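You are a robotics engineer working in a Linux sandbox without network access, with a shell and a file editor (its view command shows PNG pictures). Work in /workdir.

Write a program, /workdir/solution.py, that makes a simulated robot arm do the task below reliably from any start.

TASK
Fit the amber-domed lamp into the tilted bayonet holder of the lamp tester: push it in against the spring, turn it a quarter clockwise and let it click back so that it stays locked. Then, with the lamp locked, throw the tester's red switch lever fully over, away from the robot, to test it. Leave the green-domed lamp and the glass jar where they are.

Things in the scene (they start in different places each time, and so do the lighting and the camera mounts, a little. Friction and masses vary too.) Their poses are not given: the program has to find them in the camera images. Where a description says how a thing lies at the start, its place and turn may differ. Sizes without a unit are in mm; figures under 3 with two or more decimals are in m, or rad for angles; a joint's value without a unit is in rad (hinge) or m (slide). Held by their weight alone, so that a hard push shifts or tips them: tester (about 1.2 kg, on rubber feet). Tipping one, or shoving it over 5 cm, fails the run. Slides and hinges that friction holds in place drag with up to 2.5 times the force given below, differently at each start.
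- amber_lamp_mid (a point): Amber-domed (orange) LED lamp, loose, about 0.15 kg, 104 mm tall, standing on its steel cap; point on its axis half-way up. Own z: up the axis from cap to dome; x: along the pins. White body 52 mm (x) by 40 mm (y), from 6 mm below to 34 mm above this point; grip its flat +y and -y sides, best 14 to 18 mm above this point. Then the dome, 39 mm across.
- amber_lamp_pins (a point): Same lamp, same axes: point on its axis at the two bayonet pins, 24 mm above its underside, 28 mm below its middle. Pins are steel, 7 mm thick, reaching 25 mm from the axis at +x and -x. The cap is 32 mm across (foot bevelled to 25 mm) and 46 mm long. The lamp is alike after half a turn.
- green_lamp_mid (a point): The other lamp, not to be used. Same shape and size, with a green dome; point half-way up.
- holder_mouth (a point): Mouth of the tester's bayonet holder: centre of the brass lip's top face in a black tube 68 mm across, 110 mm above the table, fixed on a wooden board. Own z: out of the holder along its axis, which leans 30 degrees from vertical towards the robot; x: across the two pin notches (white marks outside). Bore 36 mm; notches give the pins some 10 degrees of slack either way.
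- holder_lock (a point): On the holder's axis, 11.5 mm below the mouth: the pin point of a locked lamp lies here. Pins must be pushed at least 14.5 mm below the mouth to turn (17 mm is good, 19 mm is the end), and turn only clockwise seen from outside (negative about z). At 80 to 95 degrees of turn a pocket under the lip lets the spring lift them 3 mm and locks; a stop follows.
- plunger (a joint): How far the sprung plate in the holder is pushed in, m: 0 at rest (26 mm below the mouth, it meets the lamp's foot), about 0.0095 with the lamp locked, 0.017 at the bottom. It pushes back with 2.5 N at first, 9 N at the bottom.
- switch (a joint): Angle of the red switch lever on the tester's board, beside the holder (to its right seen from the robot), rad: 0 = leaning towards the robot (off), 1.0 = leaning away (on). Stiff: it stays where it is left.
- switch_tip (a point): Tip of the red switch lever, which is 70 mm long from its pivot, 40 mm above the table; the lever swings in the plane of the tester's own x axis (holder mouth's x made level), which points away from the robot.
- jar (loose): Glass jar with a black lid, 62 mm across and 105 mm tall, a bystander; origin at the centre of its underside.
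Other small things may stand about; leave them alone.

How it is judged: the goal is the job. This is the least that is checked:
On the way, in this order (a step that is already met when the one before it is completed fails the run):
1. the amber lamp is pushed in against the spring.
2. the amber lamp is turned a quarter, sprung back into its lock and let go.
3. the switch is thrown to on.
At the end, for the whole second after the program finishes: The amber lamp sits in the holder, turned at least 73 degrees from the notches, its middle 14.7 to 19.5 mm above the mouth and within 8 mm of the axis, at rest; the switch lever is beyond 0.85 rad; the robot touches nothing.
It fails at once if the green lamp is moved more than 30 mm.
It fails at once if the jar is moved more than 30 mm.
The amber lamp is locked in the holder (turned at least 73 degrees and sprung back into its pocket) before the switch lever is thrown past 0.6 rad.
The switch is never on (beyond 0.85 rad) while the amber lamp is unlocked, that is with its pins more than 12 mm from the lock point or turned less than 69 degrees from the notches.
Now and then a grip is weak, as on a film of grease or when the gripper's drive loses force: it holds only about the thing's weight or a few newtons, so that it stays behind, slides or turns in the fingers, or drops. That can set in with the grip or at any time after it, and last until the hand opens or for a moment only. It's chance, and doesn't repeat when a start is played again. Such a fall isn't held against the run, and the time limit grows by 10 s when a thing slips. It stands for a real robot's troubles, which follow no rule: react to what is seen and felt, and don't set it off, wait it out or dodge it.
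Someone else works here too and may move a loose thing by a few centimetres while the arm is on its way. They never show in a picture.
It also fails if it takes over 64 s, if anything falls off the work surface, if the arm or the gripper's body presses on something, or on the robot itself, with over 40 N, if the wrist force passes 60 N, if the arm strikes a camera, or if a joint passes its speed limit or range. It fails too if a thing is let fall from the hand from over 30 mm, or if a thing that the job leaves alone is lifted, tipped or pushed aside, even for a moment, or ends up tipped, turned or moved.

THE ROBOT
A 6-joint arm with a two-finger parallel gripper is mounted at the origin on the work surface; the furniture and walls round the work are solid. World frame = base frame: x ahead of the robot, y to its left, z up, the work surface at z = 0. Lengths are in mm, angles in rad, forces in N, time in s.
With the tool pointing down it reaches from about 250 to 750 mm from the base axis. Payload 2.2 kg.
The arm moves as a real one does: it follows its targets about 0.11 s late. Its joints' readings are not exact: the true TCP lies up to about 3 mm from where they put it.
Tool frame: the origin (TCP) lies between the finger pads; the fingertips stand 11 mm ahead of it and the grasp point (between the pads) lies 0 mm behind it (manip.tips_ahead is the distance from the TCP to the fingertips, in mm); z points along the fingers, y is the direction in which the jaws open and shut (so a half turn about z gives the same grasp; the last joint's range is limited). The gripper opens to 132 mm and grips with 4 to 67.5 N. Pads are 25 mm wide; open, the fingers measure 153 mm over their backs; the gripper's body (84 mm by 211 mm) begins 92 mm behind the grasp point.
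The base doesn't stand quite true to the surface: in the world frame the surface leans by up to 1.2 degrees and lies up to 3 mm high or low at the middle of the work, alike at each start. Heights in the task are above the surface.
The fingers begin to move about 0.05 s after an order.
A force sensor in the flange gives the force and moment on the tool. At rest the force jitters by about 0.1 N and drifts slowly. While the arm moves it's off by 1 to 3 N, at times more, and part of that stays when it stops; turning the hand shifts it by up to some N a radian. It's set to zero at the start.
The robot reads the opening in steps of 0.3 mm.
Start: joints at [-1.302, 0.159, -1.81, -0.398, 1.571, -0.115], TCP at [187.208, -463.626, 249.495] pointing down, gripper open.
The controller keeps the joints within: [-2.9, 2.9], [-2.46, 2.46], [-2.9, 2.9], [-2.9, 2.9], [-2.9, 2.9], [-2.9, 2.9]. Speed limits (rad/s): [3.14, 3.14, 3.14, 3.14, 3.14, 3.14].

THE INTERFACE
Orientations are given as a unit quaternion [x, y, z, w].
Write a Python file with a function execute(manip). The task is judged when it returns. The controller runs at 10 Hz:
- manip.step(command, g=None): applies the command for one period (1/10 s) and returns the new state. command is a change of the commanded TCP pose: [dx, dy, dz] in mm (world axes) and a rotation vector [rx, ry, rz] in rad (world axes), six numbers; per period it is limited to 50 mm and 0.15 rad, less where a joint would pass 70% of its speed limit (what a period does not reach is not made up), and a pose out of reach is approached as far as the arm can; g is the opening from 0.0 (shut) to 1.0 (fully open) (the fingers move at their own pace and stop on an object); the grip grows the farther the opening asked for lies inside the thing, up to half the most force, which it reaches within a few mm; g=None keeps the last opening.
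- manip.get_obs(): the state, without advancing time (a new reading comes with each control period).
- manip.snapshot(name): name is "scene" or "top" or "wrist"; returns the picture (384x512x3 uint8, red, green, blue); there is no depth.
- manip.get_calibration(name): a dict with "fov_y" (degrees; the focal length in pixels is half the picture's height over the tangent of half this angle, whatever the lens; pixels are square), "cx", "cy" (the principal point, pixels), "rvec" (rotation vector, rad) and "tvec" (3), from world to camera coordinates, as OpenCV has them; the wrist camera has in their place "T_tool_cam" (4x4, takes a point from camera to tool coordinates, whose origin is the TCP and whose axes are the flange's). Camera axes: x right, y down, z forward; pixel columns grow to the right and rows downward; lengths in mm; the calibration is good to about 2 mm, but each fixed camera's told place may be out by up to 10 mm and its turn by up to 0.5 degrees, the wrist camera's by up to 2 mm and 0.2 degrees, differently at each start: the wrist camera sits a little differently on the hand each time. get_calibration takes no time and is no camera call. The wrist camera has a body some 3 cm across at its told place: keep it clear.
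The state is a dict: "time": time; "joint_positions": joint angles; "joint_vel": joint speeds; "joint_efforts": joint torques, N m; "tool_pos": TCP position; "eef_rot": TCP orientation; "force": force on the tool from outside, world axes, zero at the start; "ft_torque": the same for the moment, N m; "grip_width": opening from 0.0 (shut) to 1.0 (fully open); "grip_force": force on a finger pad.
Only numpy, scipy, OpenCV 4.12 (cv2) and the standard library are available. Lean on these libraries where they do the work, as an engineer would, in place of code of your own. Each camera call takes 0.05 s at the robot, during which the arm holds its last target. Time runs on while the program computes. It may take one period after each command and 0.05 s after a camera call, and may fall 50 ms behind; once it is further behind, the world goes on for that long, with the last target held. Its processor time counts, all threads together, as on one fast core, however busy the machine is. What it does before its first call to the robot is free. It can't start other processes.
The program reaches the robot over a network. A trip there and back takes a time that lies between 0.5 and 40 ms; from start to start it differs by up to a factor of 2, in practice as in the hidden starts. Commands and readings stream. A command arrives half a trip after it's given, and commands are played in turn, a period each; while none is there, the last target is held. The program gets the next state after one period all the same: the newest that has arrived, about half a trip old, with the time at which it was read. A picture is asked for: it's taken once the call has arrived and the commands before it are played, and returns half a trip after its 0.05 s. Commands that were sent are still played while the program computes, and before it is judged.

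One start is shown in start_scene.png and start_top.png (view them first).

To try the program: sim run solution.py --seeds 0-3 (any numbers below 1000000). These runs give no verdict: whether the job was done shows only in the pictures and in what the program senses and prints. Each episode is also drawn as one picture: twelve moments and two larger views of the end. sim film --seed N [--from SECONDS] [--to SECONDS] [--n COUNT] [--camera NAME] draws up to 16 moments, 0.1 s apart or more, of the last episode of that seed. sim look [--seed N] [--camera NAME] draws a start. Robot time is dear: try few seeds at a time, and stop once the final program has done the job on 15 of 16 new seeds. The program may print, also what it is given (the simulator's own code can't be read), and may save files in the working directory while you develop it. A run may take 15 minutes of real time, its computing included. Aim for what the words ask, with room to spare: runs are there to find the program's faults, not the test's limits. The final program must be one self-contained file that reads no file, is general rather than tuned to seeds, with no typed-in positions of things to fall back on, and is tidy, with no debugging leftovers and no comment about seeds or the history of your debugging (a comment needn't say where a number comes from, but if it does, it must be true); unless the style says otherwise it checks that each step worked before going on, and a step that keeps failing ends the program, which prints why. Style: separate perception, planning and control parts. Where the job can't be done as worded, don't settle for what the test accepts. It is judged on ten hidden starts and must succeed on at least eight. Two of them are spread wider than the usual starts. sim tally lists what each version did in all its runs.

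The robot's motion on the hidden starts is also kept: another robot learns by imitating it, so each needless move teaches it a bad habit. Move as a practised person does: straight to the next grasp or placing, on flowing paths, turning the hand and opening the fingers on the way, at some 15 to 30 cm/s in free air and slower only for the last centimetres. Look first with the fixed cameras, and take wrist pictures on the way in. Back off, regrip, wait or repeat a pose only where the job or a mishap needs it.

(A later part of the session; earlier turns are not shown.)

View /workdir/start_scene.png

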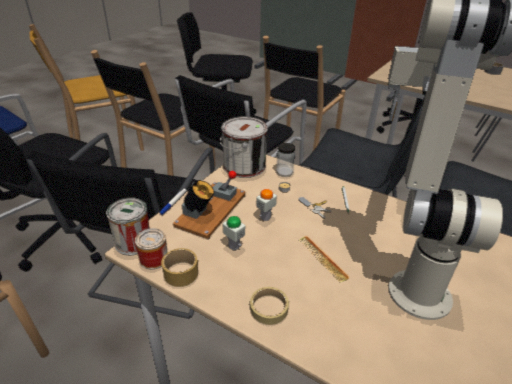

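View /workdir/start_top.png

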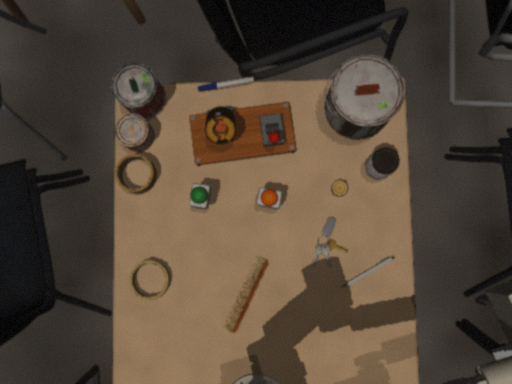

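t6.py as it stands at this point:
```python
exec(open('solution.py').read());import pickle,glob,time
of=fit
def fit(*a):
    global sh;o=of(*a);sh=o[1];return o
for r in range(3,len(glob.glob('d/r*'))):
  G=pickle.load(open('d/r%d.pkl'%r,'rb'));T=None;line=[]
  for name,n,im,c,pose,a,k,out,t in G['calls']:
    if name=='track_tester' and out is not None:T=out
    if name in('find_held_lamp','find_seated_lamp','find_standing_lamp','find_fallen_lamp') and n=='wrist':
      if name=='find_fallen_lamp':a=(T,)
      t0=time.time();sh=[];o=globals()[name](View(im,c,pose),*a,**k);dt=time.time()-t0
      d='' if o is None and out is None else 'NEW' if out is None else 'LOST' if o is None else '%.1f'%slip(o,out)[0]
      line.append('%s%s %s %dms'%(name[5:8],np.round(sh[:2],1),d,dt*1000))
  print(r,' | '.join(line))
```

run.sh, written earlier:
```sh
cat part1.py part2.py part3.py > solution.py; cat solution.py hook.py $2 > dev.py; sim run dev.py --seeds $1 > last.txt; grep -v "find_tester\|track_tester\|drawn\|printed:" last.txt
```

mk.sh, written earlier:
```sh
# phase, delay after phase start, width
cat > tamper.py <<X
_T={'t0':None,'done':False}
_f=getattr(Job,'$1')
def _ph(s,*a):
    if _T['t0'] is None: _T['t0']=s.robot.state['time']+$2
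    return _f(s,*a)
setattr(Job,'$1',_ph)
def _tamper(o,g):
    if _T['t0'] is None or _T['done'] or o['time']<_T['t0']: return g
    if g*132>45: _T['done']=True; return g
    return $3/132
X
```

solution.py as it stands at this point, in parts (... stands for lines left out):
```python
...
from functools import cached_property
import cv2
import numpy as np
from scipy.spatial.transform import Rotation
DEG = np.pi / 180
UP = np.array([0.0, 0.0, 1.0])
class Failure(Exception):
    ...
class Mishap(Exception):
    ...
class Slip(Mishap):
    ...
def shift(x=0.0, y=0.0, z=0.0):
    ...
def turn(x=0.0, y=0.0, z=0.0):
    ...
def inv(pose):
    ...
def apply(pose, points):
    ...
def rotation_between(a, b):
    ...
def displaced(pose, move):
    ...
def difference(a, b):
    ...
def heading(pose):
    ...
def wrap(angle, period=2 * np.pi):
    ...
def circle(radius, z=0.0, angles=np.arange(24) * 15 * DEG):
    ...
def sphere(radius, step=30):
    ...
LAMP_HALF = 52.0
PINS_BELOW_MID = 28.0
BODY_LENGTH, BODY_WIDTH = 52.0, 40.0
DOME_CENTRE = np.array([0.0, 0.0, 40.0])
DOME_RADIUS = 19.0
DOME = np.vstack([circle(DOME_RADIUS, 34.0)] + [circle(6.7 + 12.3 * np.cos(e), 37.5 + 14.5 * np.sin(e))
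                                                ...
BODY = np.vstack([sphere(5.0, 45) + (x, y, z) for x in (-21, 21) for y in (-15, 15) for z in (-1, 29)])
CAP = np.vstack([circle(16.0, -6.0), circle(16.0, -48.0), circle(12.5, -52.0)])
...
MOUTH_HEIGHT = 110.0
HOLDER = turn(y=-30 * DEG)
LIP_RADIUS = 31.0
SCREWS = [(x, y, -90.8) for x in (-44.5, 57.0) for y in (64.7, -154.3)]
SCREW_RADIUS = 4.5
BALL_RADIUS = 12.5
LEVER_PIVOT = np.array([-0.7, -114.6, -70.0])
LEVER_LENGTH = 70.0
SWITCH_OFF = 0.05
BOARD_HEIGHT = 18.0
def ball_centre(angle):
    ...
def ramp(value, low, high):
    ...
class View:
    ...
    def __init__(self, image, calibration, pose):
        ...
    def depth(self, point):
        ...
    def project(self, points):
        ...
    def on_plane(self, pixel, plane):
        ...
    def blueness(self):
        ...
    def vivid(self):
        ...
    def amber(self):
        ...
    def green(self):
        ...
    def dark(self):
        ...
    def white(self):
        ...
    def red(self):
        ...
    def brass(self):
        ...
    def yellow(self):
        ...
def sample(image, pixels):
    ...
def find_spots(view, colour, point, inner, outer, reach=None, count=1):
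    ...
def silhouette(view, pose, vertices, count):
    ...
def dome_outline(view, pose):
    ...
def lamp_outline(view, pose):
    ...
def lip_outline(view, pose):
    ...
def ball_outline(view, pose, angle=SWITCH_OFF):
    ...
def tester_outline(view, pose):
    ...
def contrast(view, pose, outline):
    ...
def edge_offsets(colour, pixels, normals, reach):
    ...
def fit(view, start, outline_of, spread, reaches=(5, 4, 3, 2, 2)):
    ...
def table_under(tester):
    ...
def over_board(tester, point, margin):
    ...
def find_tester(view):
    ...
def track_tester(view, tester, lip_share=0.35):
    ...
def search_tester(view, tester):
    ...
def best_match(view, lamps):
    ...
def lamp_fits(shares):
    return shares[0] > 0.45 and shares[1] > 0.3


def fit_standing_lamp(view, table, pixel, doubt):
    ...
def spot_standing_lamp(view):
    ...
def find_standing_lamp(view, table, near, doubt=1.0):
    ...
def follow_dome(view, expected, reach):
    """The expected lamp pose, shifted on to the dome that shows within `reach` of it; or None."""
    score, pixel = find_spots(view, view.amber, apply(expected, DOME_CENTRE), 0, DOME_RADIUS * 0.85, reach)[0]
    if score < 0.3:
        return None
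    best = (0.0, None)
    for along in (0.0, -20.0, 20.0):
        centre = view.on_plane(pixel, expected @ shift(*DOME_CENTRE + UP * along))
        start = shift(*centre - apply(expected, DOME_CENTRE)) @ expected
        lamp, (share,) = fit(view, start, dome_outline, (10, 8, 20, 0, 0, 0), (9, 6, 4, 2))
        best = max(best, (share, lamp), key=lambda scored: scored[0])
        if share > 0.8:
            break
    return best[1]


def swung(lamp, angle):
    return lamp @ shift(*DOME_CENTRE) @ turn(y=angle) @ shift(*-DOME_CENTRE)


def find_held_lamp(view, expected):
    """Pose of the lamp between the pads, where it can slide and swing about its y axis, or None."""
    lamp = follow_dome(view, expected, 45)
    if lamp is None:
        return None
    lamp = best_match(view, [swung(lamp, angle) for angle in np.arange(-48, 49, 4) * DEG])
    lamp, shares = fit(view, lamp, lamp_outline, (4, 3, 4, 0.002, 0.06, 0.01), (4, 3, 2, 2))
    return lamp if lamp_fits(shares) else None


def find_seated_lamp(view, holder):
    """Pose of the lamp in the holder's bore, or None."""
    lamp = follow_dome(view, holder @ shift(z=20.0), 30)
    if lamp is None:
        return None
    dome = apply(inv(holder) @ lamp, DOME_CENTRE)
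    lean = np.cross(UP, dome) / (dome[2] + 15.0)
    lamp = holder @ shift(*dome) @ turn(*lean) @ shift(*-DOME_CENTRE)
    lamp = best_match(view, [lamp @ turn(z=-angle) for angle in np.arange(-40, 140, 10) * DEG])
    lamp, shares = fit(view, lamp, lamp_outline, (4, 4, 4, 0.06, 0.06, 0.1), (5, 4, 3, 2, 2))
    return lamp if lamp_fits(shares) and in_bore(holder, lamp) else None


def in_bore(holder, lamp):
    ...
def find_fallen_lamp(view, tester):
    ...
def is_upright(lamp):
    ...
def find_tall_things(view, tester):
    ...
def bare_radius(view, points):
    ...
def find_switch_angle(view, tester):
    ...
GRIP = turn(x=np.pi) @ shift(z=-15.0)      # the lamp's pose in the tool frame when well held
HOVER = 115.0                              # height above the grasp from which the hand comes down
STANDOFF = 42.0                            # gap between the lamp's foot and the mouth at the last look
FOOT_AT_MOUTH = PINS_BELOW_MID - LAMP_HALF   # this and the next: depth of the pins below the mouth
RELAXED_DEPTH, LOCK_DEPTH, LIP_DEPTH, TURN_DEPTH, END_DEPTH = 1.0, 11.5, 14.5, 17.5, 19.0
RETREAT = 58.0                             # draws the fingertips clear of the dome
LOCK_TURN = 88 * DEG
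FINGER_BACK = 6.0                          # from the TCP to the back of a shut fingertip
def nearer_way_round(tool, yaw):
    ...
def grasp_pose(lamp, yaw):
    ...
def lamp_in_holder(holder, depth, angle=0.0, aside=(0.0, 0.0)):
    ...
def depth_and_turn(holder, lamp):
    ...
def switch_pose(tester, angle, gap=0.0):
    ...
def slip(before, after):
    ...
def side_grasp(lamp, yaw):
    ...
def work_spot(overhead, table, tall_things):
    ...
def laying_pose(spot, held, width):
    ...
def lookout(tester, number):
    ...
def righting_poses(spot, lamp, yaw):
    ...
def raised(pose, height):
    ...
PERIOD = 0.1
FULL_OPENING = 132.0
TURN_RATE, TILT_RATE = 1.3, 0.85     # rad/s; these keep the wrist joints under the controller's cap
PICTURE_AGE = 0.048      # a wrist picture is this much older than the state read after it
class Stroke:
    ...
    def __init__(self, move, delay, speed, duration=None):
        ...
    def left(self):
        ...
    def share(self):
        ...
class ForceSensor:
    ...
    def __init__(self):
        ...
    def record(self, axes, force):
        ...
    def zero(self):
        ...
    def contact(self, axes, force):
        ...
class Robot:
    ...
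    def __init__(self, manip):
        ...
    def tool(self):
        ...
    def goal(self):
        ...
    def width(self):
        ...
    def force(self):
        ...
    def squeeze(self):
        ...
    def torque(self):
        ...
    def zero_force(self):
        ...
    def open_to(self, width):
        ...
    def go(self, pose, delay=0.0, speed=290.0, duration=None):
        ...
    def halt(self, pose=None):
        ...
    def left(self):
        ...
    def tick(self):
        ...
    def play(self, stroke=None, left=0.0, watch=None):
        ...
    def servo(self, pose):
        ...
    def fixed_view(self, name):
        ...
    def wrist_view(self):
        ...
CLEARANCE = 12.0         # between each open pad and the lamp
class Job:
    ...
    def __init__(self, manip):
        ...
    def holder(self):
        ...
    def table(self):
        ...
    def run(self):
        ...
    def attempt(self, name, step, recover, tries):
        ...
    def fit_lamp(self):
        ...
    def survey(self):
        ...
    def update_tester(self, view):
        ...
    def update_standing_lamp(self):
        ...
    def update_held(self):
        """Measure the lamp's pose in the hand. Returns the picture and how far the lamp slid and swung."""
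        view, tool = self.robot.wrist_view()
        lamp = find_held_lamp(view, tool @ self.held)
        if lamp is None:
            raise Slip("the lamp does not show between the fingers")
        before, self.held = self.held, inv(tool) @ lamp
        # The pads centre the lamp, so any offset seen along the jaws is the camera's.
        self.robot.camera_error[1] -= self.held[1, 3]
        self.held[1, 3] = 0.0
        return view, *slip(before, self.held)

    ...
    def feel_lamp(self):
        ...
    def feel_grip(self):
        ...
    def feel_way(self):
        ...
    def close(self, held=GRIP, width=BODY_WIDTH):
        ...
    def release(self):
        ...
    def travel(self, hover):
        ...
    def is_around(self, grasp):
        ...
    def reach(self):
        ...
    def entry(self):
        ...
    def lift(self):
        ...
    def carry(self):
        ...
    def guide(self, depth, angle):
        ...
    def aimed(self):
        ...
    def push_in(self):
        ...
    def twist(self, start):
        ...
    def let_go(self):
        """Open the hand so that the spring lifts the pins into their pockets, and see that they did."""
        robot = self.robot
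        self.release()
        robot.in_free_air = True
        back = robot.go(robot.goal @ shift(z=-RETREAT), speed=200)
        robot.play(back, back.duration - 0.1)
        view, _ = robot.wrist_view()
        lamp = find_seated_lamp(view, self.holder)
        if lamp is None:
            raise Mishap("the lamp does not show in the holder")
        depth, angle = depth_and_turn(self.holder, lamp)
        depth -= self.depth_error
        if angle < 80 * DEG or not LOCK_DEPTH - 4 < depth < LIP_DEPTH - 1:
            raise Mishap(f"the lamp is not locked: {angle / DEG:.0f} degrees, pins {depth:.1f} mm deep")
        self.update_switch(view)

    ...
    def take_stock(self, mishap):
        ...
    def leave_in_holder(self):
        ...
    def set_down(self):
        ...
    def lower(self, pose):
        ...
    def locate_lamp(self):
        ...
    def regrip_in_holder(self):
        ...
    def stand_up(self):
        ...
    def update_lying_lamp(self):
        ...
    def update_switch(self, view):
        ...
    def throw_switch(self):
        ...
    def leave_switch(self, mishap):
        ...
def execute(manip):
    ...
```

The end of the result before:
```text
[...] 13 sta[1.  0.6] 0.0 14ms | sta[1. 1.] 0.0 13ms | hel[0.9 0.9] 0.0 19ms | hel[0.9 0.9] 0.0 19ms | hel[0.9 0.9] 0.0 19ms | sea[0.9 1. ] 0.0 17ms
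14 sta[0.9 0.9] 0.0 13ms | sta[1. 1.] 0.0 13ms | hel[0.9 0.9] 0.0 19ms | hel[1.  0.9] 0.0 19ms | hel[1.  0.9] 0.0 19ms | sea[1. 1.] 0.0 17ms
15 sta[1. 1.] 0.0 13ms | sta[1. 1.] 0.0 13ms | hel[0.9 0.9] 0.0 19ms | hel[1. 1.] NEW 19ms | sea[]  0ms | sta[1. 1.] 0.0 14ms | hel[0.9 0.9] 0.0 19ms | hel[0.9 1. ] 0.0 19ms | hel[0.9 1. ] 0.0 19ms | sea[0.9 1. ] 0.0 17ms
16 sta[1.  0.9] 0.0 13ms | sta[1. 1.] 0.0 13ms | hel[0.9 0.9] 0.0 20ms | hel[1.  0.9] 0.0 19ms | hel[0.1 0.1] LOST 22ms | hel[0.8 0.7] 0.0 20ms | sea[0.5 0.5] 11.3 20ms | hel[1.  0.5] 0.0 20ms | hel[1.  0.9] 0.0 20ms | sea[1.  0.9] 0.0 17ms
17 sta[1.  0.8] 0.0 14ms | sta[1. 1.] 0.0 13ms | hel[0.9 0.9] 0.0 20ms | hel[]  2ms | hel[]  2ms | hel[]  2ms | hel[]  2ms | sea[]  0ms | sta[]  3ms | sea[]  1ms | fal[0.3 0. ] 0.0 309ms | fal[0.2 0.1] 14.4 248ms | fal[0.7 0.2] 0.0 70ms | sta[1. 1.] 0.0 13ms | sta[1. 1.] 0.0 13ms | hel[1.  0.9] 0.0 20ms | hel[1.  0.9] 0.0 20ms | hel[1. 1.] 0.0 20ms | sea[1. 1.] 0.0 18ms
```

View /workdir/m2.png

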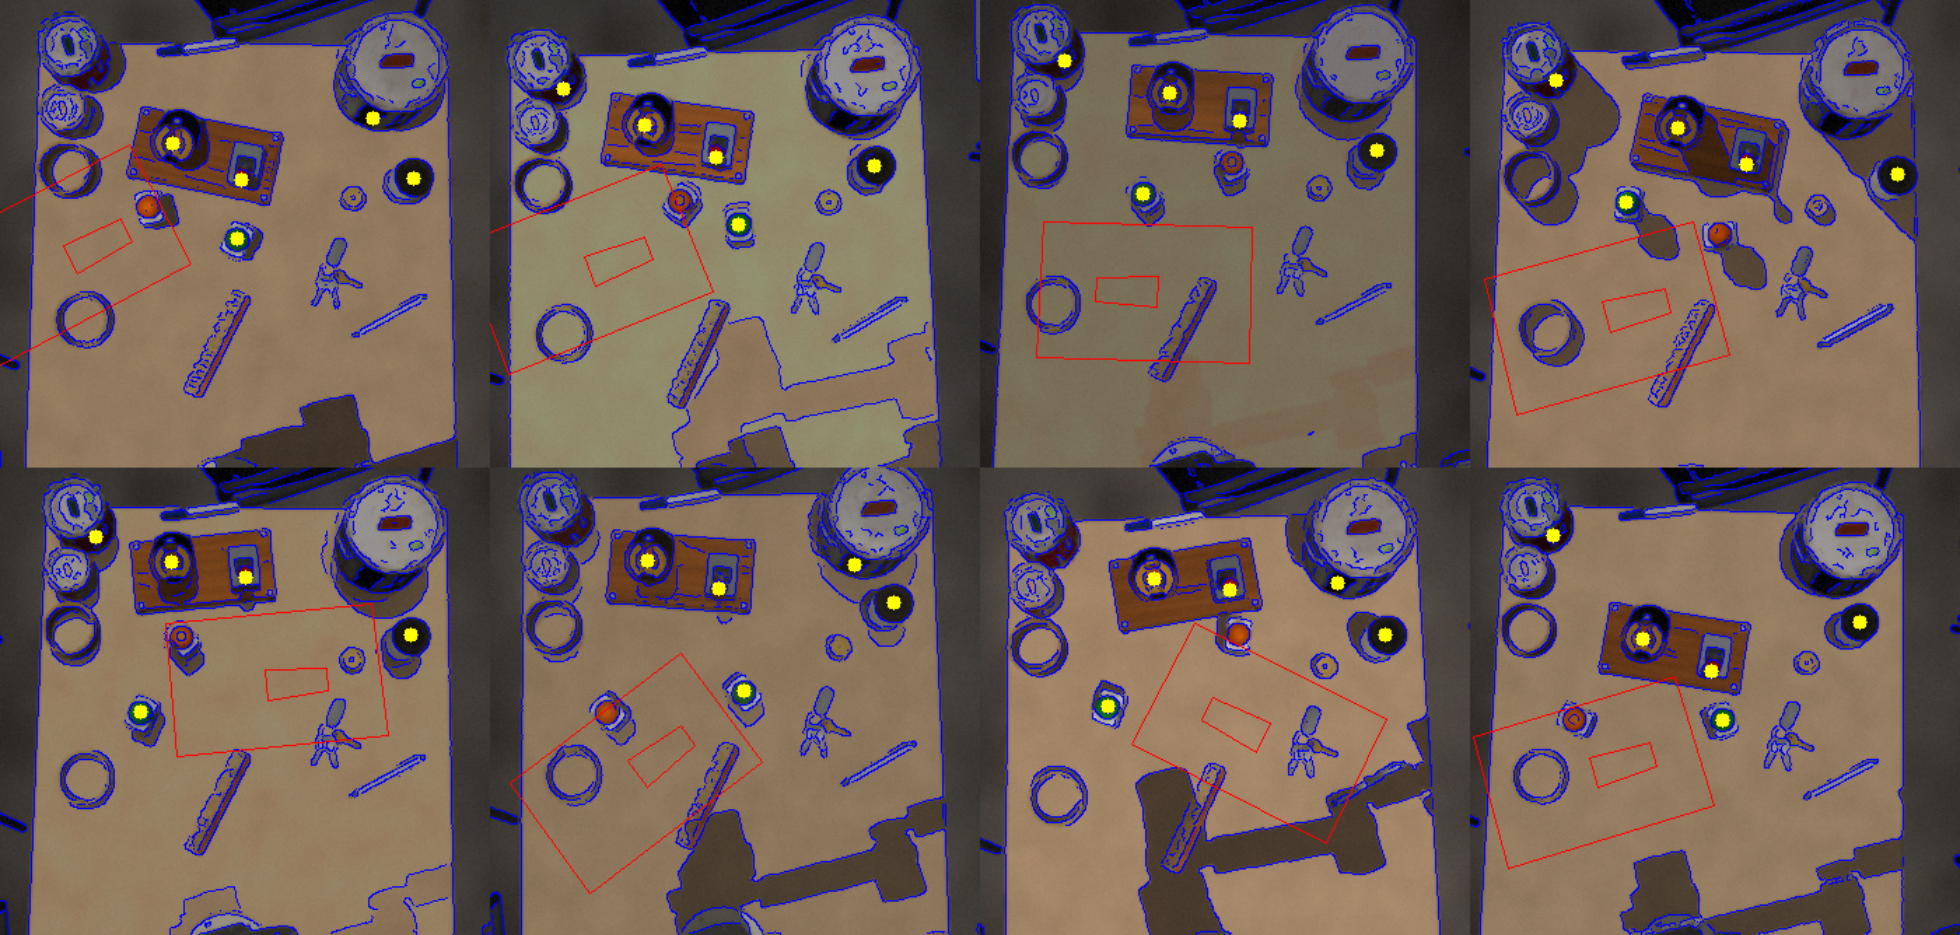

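```bash
cd /workdir; cat > t7.py <<'E'
exec(open('solution.py').read());import pickle
I=[]
for r,i in ((11,1),(16,2),(16,4),(9,1),(8,1),(15,1),(13,1),(7,1)):
  G=pickle.load(open('d/r%d.pkl'%r,'rb'));cs=[x for x in G['calls'] if x[0] in('find_held_lamp','find_seated_lamp')]
  name,n,im,c,pose,a,k,out,t=cs[i];v=View(im,c,pose);e=a[0] if name[5]=='h' else a[0]@shift(z=20)
  o=im[...,::-1].copy();m=(np.dstack([v.amber]*3)*255).astype('uint8')
  for f,col in((1,(0,0,255)),(.85,(0,255,0))):
    sp=find_spots(v,v.amber,apply(e,DOME_CENTRE),0,19*f,45,2);print(r,f,[round(s,2) for s,p in sp]);cv2.circle(m,tuple(sp[0][1].astype(int)),3,col,-1)
  I.append(np.vstack([o[150:310,190:350],m[150:310,190:350]]))
cv2.imwrite('m.png',cv2.resize(np.hstack(I),None,fx=1.5,fy=1.5))
E
python3 t7.py
```

View /workdir/m.png

```text
11 1 [0.7, 0.33]
11 0.85 [0.43, 0.41]
16 1 [0.66, 0.3]
16 0.85 [0.43, 0.43]
16 1 [0.43, 0.27]
16 0.85 [0.52, 0.35]
9 1 [0.7, 0.3]
9 0.85 [0.52, 0.34]
8 1 [0.75, 0.28]
8 0.85 [0.47, 0.32]
15 1 [0.71, 0.22]
15 0.85 [0.72, 0.24]
13 1 [0.69, 0.34]
13 0.85 [0.43, 0.39]
7 1 [0.69, 0.34]
7 0.85 [0.45, 0.4]
```

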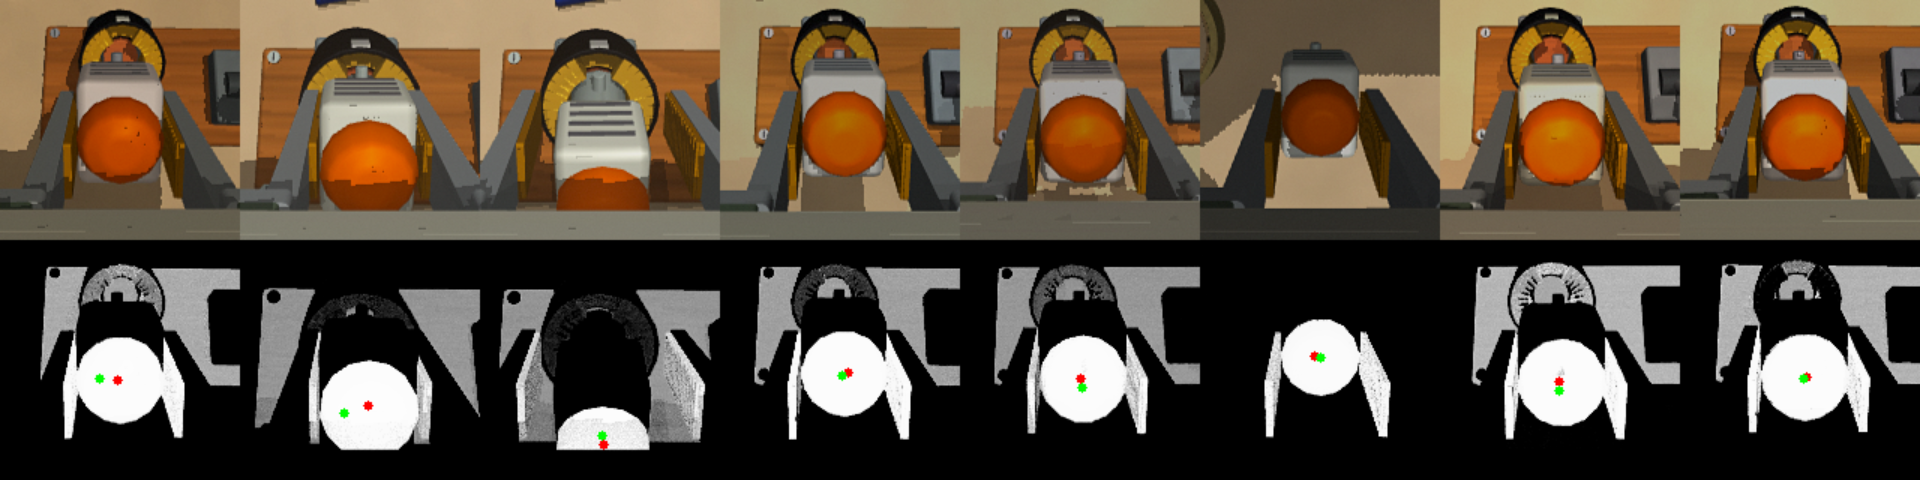

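```bash
cd /workdir; python3 - <<'E'
def cut(s,a,b,new):
    i=s.index(a);j=s.index(b,i);return s[:i]+new+s[j:]
s=open('part2.py').read()
s=cut(s,"    score, pixel = find_spots(view, view.amber, apply(expected, DOME_CENTRE), 0, DOME_RADIUS * 0.85","def swung",'''    best, best_share = None, 0.3
    for along in (0.0, -18.0, 18.0):
        level = expected @ shift(*DOME_CENTRE + UP * along)
        score, pixel = find_spots(view, view.amber, level[:3, 3], 0, DOME_RADIUS, reach)[0]
        if score < 0.3:
            continue
        start = shift(*view.on_plane(pixel, level) - apply(expected, DOME_CENTRE)) @ expected
        lamp, (share,) = fit(view, start, dome_outline, (10, 8, 20, 0, 0, 0), (8, 5, 3, 2))
        if share > best_share:
            best, best_share = lamp, share
        if share > 0.75:
            break
    return best


''')
open('part2.py','w').write(s)
s=open('part1.py').read()
s=s.replace("shares[1] > 0.3","shares[1] > 0.4")
open('part1.py','w').write(s)
E
cat part1.py part2.py part3.py > solution.py; OMP_NUM_THREADS=1 python3 t6.py | grep "LOST\|NEW\|^16"
bash mk.sh carry 0.0 40.0; bash run.sh 15-15 tamper.py; bash mk.sh twist 0.0 40.0;  bash run.sh 16-16 tamper.py; sed -i 's/x//' /dev/null 2>/dev/null; bash mk.sh carry 0.7 44; sed -i 's/    return 44/    if o["time"]>_T["t0"]+.35: _T["done"]=True\n    return 44/' tamper.py; bash run.sh 18-19 tamper.py
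```

```text
12 sta[0.6 0.3] LOST 17ms | sta[1. 1.] 0.0 16ms | hel[0.9 0.9] 0.0 23ms | hel[0.9 0.9] 0.0 23ms | hel[0.9 0.9] 0.0 23ms | sea[1. 1.] 0.0 20ms
15 sta[1. 1.] 0.0 16ms | sta[1. 1.] 0.0 15ms | hel[0.9 0.9] 0.0 22ms | hel[1. 1.] NEW 25ms | sea[]  1ms | sta[1. 1.] 0.0 16ms | hel[0.9 0.9] 0.0 22ms | hel[0.9 1. ] 0.0 22ms | hel[0.9 1. ] 0.0 22ms | sea[0.9 1. ] 0.0 20ms
16 sta[1.  0.9] 0.0 15ms | sta[1. 1.] 0.0 14ms | hel[0.9 0.9] 0.0 21ms | hel[1.  0.9] 0.0 22ms | hel[0.8 0.7] 0.1 21ms | hel[0.8 0.7] 0.0 22ms | sea[0.5 0.9] 0.9 26ms | hel[1.  0.5] 0.0 22ms | hel[1.  0.9] 0.0 22ms | sea[1. 1.] 0.0 19ms
seed 15: ran (19.62 s, 0.2 s of it while the program computed)
  peaks (forces smoothed over 0.04 s; joint_speed as a share of its limit): {'wrist_N': 20.12, 'joint_speed': 0.52}
    1.8 find_standing_lamp [ 544.1 -105.4   51.3] [159.1   0.    0. ] (11 ms)
    2.6 find_standing_lamp [ 539.4 -112.5   52.7] [156.9  -0.5   0. ] (15 ms)
    4.0 find_held_lamp [1.2 2.4 3.2] [-0.2 -1.1 -0. ] (19 ms)
    4.7 s, fitting the lamp: the grip has lost its force
    4.9 find_held_lamp [1.2 2.4 3.2] [-0.3 -1.2 -0. ] (19 ms)
    5.9 find_held_lamp [1.3 2.4 3.3] [-0.4 -1.2 -0. ] (19 ms)
    7.4 find_seated_lamp None (0 ms)
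    7.4 find_standing_lamp [ 537.3 -111.6   53.3] [157.2  -0.5   0. ] (15 ms)
    8.3 find_held_lamp [1.8 2.1 3.6] [-0.  -2.2 -0. ] (20 ms)
    10.0 find_held_lamp [1.6 2.1 3.4] [-0. -2. -0.] (21 ms)
    12.4 find_held_lamp [1.4 2.1 3.3] [ 0.  -1.6 -0. ] (25 ms)
    depth_error 2.0 t 14.1 cmd 19.5 88 is 18.1 xy [3.3 0.9] aside [-1.1 -0. ] F [-2.9 -1.4  7.6] tz 0.05 w 39.8 gf 33.7
    14.5 find_seated_lamp [ 1.7  0.2 15.1] [-88.   -0.4   0.3] (19 ms)
    14.5 find_switch_angle 0.04000000000000001 (15 ms)
    18.3 find_switch_angle 1.0000000000000002 (15 ms)
    The lamp is locked and the switch is on.
    log r18
1 run
seed 16: ran (64.67 s, 4.38 s of it while the program computed)
  peaks (forces smoothed over 0.04 s; joint_speed as a share of its limit): {'wrist_N': 19.93, 'joint_speed': 0.69}; upsets: ['amber_lamp was moved 20 mm at 2.2 s']
    2.4 find_standing_lamp [418.7 185.1  48.4] [64.1  0.   0. ] (16 ms)
    3.2 find_standing_lamp [418.6 184.   49.6] [63.8  0.   0. ] (15 ms)
    4.6 find_held_lamp [ 0.1  0.5 -1.4] [-0.1  1.  -0. ] (22 ms)
    6.4 find_held_lamp [-0.2  0.5 -1.8] [-0.1  1.2 -0. ] (19 ms)
    8.8 find_held_lamp [-3.5  0.4 -3.4] [-0.1  5.2 -0. ] (20 ms)
    8.8 s, fitting the lamp: the spring pushed the lamp back through the fingers
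    9.0 find_held_lamp [-3.4  0.4 -3.4] [-0.   5.2 -0. ] (22 ms)
    10.8 find_seated_lamp [-12.1   0.9  26. ] [ -0.6 -18.4  -1. ] (23 ms)
    12.0 find_held_lamp [-0.3  0.3 -2.1] [ 0.1 -0.7  0. ] (19 ms)
    13.8 find_held_lamp [-0.1  0.3 -1.8] [ 0.1 -0.8  0. ] (17 ms)
    depth_error 1.4 t 15.6 cmd 18.9 88 is 18.9 xy [ 2.5 -0.9] aside [ 0.  -0.2] F [ 0.6 -0.7  0.7] tz 0.02 w 40.1 gf 0.0
    15.9 find_seated_lamp None (4 ms)
    15.9 s, fitting the lamp: the lamp does not show in the holder
    16.2 find_seated_lamp None (8 ms)
    18.3 find_seated_lamp None (24 ms)
    18.3 find_fallen_lamp [514.5  59.9  25.4] [-170.5   88.     8.2] (439 ms)
    19.6 find_fallen_lamp [514.3  59.7  25.6] [-150.9   87.1   27.8] (438 ms)
    25.5 find_fallen_lamp [331.2  94.5  25.4] [157.   88.9  30. ] (70 ms)
    27.8 s, fitting the lamp: the lamp has left the fingers
    28.3 find_seated_lamp None (3 ms)
    28.3 find_standing_lamp None (11 ms)
    30.6 find_seated_lamp None (23 ms)
    30.6 find_fallen_lamp None (480 ms)
    31.2 find_fallen_lamp [326.7  87.8  27.2] [ -41.2   88.  -168.2] (325 ms)
    32.7 find_fallen_lamp [330.3  95.7  23. ] [152.7  88.6  26.1] (77 ms)
    37.2 find_fallen_lamp None (71 ms)
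    37.2 s, fitting the lamp: the lamp does not lie as expected
    37.6 find_seated_lamp None (4 ms)
    37.6 find_standing_lamp None (0 ms)
    39.6 find_seated_lamp None (23 ms)
    39.6 find_fallen_lamp None (467 ms)
    40.1 find_fallen_lamp [330.3  85.3  27. ] [ -42.3   89.2 -169.3] (340 ms)
    41.6 find_fallen_lamp [333.7  93.2  23.2] [172.1  89.   46. ] (71 ms)
    46.2 find_fallen_lamp None (79 ms)
    46.2 s, fitting the lamp: the lamp does not lie as expected
    46.6 find_seated_lamp None (0 ms)
    46.6 find_standing_lamp None (3 ms)
    48.5 find_seated_lamp None (23 ms)
    48.5 find_fallen_lamp [333.1  93.   24.8] [-99.8  88.8 133.6] (457 ms)
    50.2 find_fallen_lamp [334.1  93.5  23.2] [157.5  89.2  31.4] (71 ms)
    54.8 find_fallen_lamp None (69 ms)
    54.8 s, fitting the lamp: the lamp does not lie as expected
    55.1 find_seated_lamp None (0 ms)
    55.1 find_standing_lamp None (3 ms)
    57.1 find_seated_lamp None (21 ms)
    57.1 find_fallen_lamp [333.1  93.1  24.9] [-92.   88.7 141.5] (442 ms)
    58.8 find_fallen_lamp [333.9  93.5  23. ] [165.   89.   38.6] (67 ms)
    63.4 find_fallen_lamp None (7 ms)
    63.4 s, fitting the lamp: the lamp does not lie as expected
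    Stopped: fitting the lamp failed 7 times, last because the lamp does not lie as expected
    log r19
1 run
seed 18: ran (34.54 s, 0.92 s of it while the program computed)
  peaks (forces smoothed over 0.04 s; joint_speed as a share of its limit): {'wrist_N': 16.53, 'joint_speed': 0.58}; upsets: ['amber_lamp was moved 35 mm at 2.0 s']
    2.0 find_standing_lamp [487.    1.7  52.2] [17.3  0.   0. ] (11 ms)
    2.8 find_standing_lamp [517.4  15.2  54.3] [17.1  0.4 -1.1] (15 ms)
    4.3 find_held_lamp [-0.6 -0.2 -1.2] [0. 0. 0.] (20 ms)
    5.5 s, fitting the lamp: the grip has lost its force
    5.7 find_held_lamp None (7 ms)
    6.1 find_seated_lamp None (7 ms)
    7.2 find_seated_lamp None (23 ms)
    7.2 find_fallen_lamp [480.   97.6  24.7] [-122.9   88.5   71.3] (255 ms)
    8.3 find_fallen_lamp [480.1  98.   24.6] [-144.8   88.2   49.3] (257 ms)
    14.3 find_fallen_lamp [388.9 -54.5  29. ] [-106.1   86.5   11. ] (253 ms)
    21.2 find_standing_lamp [385.1 -55.9  57.3] [62.3  1.1 -0.6] (14 ms)
    22.0 find_standing_lamp [384.6 -55.   57. ] [61.6  1.1 -0.6] (15 ms)
    23.2 find_held_lamp [-2.1 -0.1 -4.2] [0.  0.1 0. ] (18 ms)
    25.0 find_held_lamp [-2.3 -0.2 -4.2] [0.1 0.4 0. ] (19 ms)
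    27.4 find_held_lamp [-2.4 -0.2 -4.5] [0.2 0.5 0. ] (19 ms)
    depth_error 2.0 t 29.1 cmd 19.5 88 is 20.7 xy [3.5 1. ] aside [-0.2  0. ] F [-2.1  1.2  9.1] tz -0.01 w 39.8 gf 33.7
    29.5 find_seated_lamp [ 2.   0.6 16.1] [-87.6   0.3   0.1] (17 ms)
    29.5 find_switch_angle 0.10000000000000003 (19 ms)
    33.2 find_switch_angle 1.0000000000000002 (15 ms)
    The lamp is locked and the switch is on.
    log r20
seed 19: ran (54.9 s, 3.45 s of it while the program computed)
  peaks (forces smoothed over 0.04 s; joint_speed as a share of its limit): {'wrist_N': 20.99, 'joint_speed': 0.6}
    1.9 find_standing_lamp [500.8 -38.5  49.5] [-7.8 -0.3  0.4] (15 ms)
    2.6 find_standing_lamp [497.1 -44.5  49.6] [-8.8 -0.3  0.4] (14 ms)
    4.1 find_held_lamp [0.2 1.7 3.2] [-0.2 -0.1 -0. ] (19 ms)
    5.4 s, fitting the lamp: the grip has lost its force
    5.6 find_held_lamp None (12 ms)
    6.0 find_seated_lamp None (4 ms)
    7.2 find_seated_lamp None (19 ms)
    7.2 find_fallen_lamp [499.4  90.6  17.8] [-137.2   -0.5   86.1] (315 ms)
    8.5 find_fallen_lamp [499.3  91.1  18.6] [-137.3   -0.5   85.7] (323 ms)
    15.2 find_fallen_lamp None (369 ms)
    15.2 s, fitting the lamp: the lamp does not lie as expected
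    15.8 find_seated_lamp None (4 ms)
    15.8 find_standing_lamp None (11 ms)
    18.2 find_seated_lamp None (19 ms)
    18.2 find_fallen_lamp [402.4 -43.8  20.8] [-26.3  -1.3  86.6] (319 ms)
    20.0 find_fallen_lamp [402.7 -43.1  20.4] [-25.1  -0.7  83.7] (327 ms)
    24.8 find_fallen_lamp None (371 ms)
    24.8 s, fitting the lamp: the lamp does not lie as expected
    25.5 find_seated_lamp None (0 ms)
    25.5 find_standing_lamp None (15 ms)
    27.8 find_seated_lamp None (20 ms)
    27.8 find_fallen_lamp [402.9 -43.1  20.8] [-26.7  -1.3  86.6] (307 ms)
    29.6 find_fallen_lamp [403.2 -42.1  20.4] [-25.5  -0.8  83.7] (311 ms)
    34.4 find_fallen_lamp [405.2 -45.5  22. ] [-26.2  -0.6  85.7] (378 ms)
    41.8 find_standing_lamp [402.2 -46.8  55.4] [152.3   0.7   1.1] (13 ms)
    42.6 find_standing_lamp [403.  -46.4  55.1] [154.7   0.7   1.1] (13 ms)
    43.9 find_held_lamp [-2.2  1.2 -3.4] [-0.3  0.3 -0. ] (21 ms)
    45.3 find_held_lamp [-2.2  1.2 -3.5] [-0.6  0.1 -0. ] (18 ms)
    47.7 find_held_lamp [-2.3  1.2 -3.6] [-0.7  0.4 -0. ] (18 ms)
    depth_error 1.9 t 49.4 cmd 19.4 88 is 20.6 xy [2.7 0.8] aside [-0.9  0. ] F [-2.9  0.8  9.2] tz 0.01 w 39.8 gf 33.6
    49.8 find_seated_lamp [ 0.9  0.6 16.1] [-87.9  -0.3   0.2] (17 ms)
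    49.8 find_switch_angle 0.08000000000000004 (15 ms)
    53.6 find_switch_angle 1.0000000000000002 (16 ms)
    The lamp is locked and the switch is on.
    log r21
2 run
```

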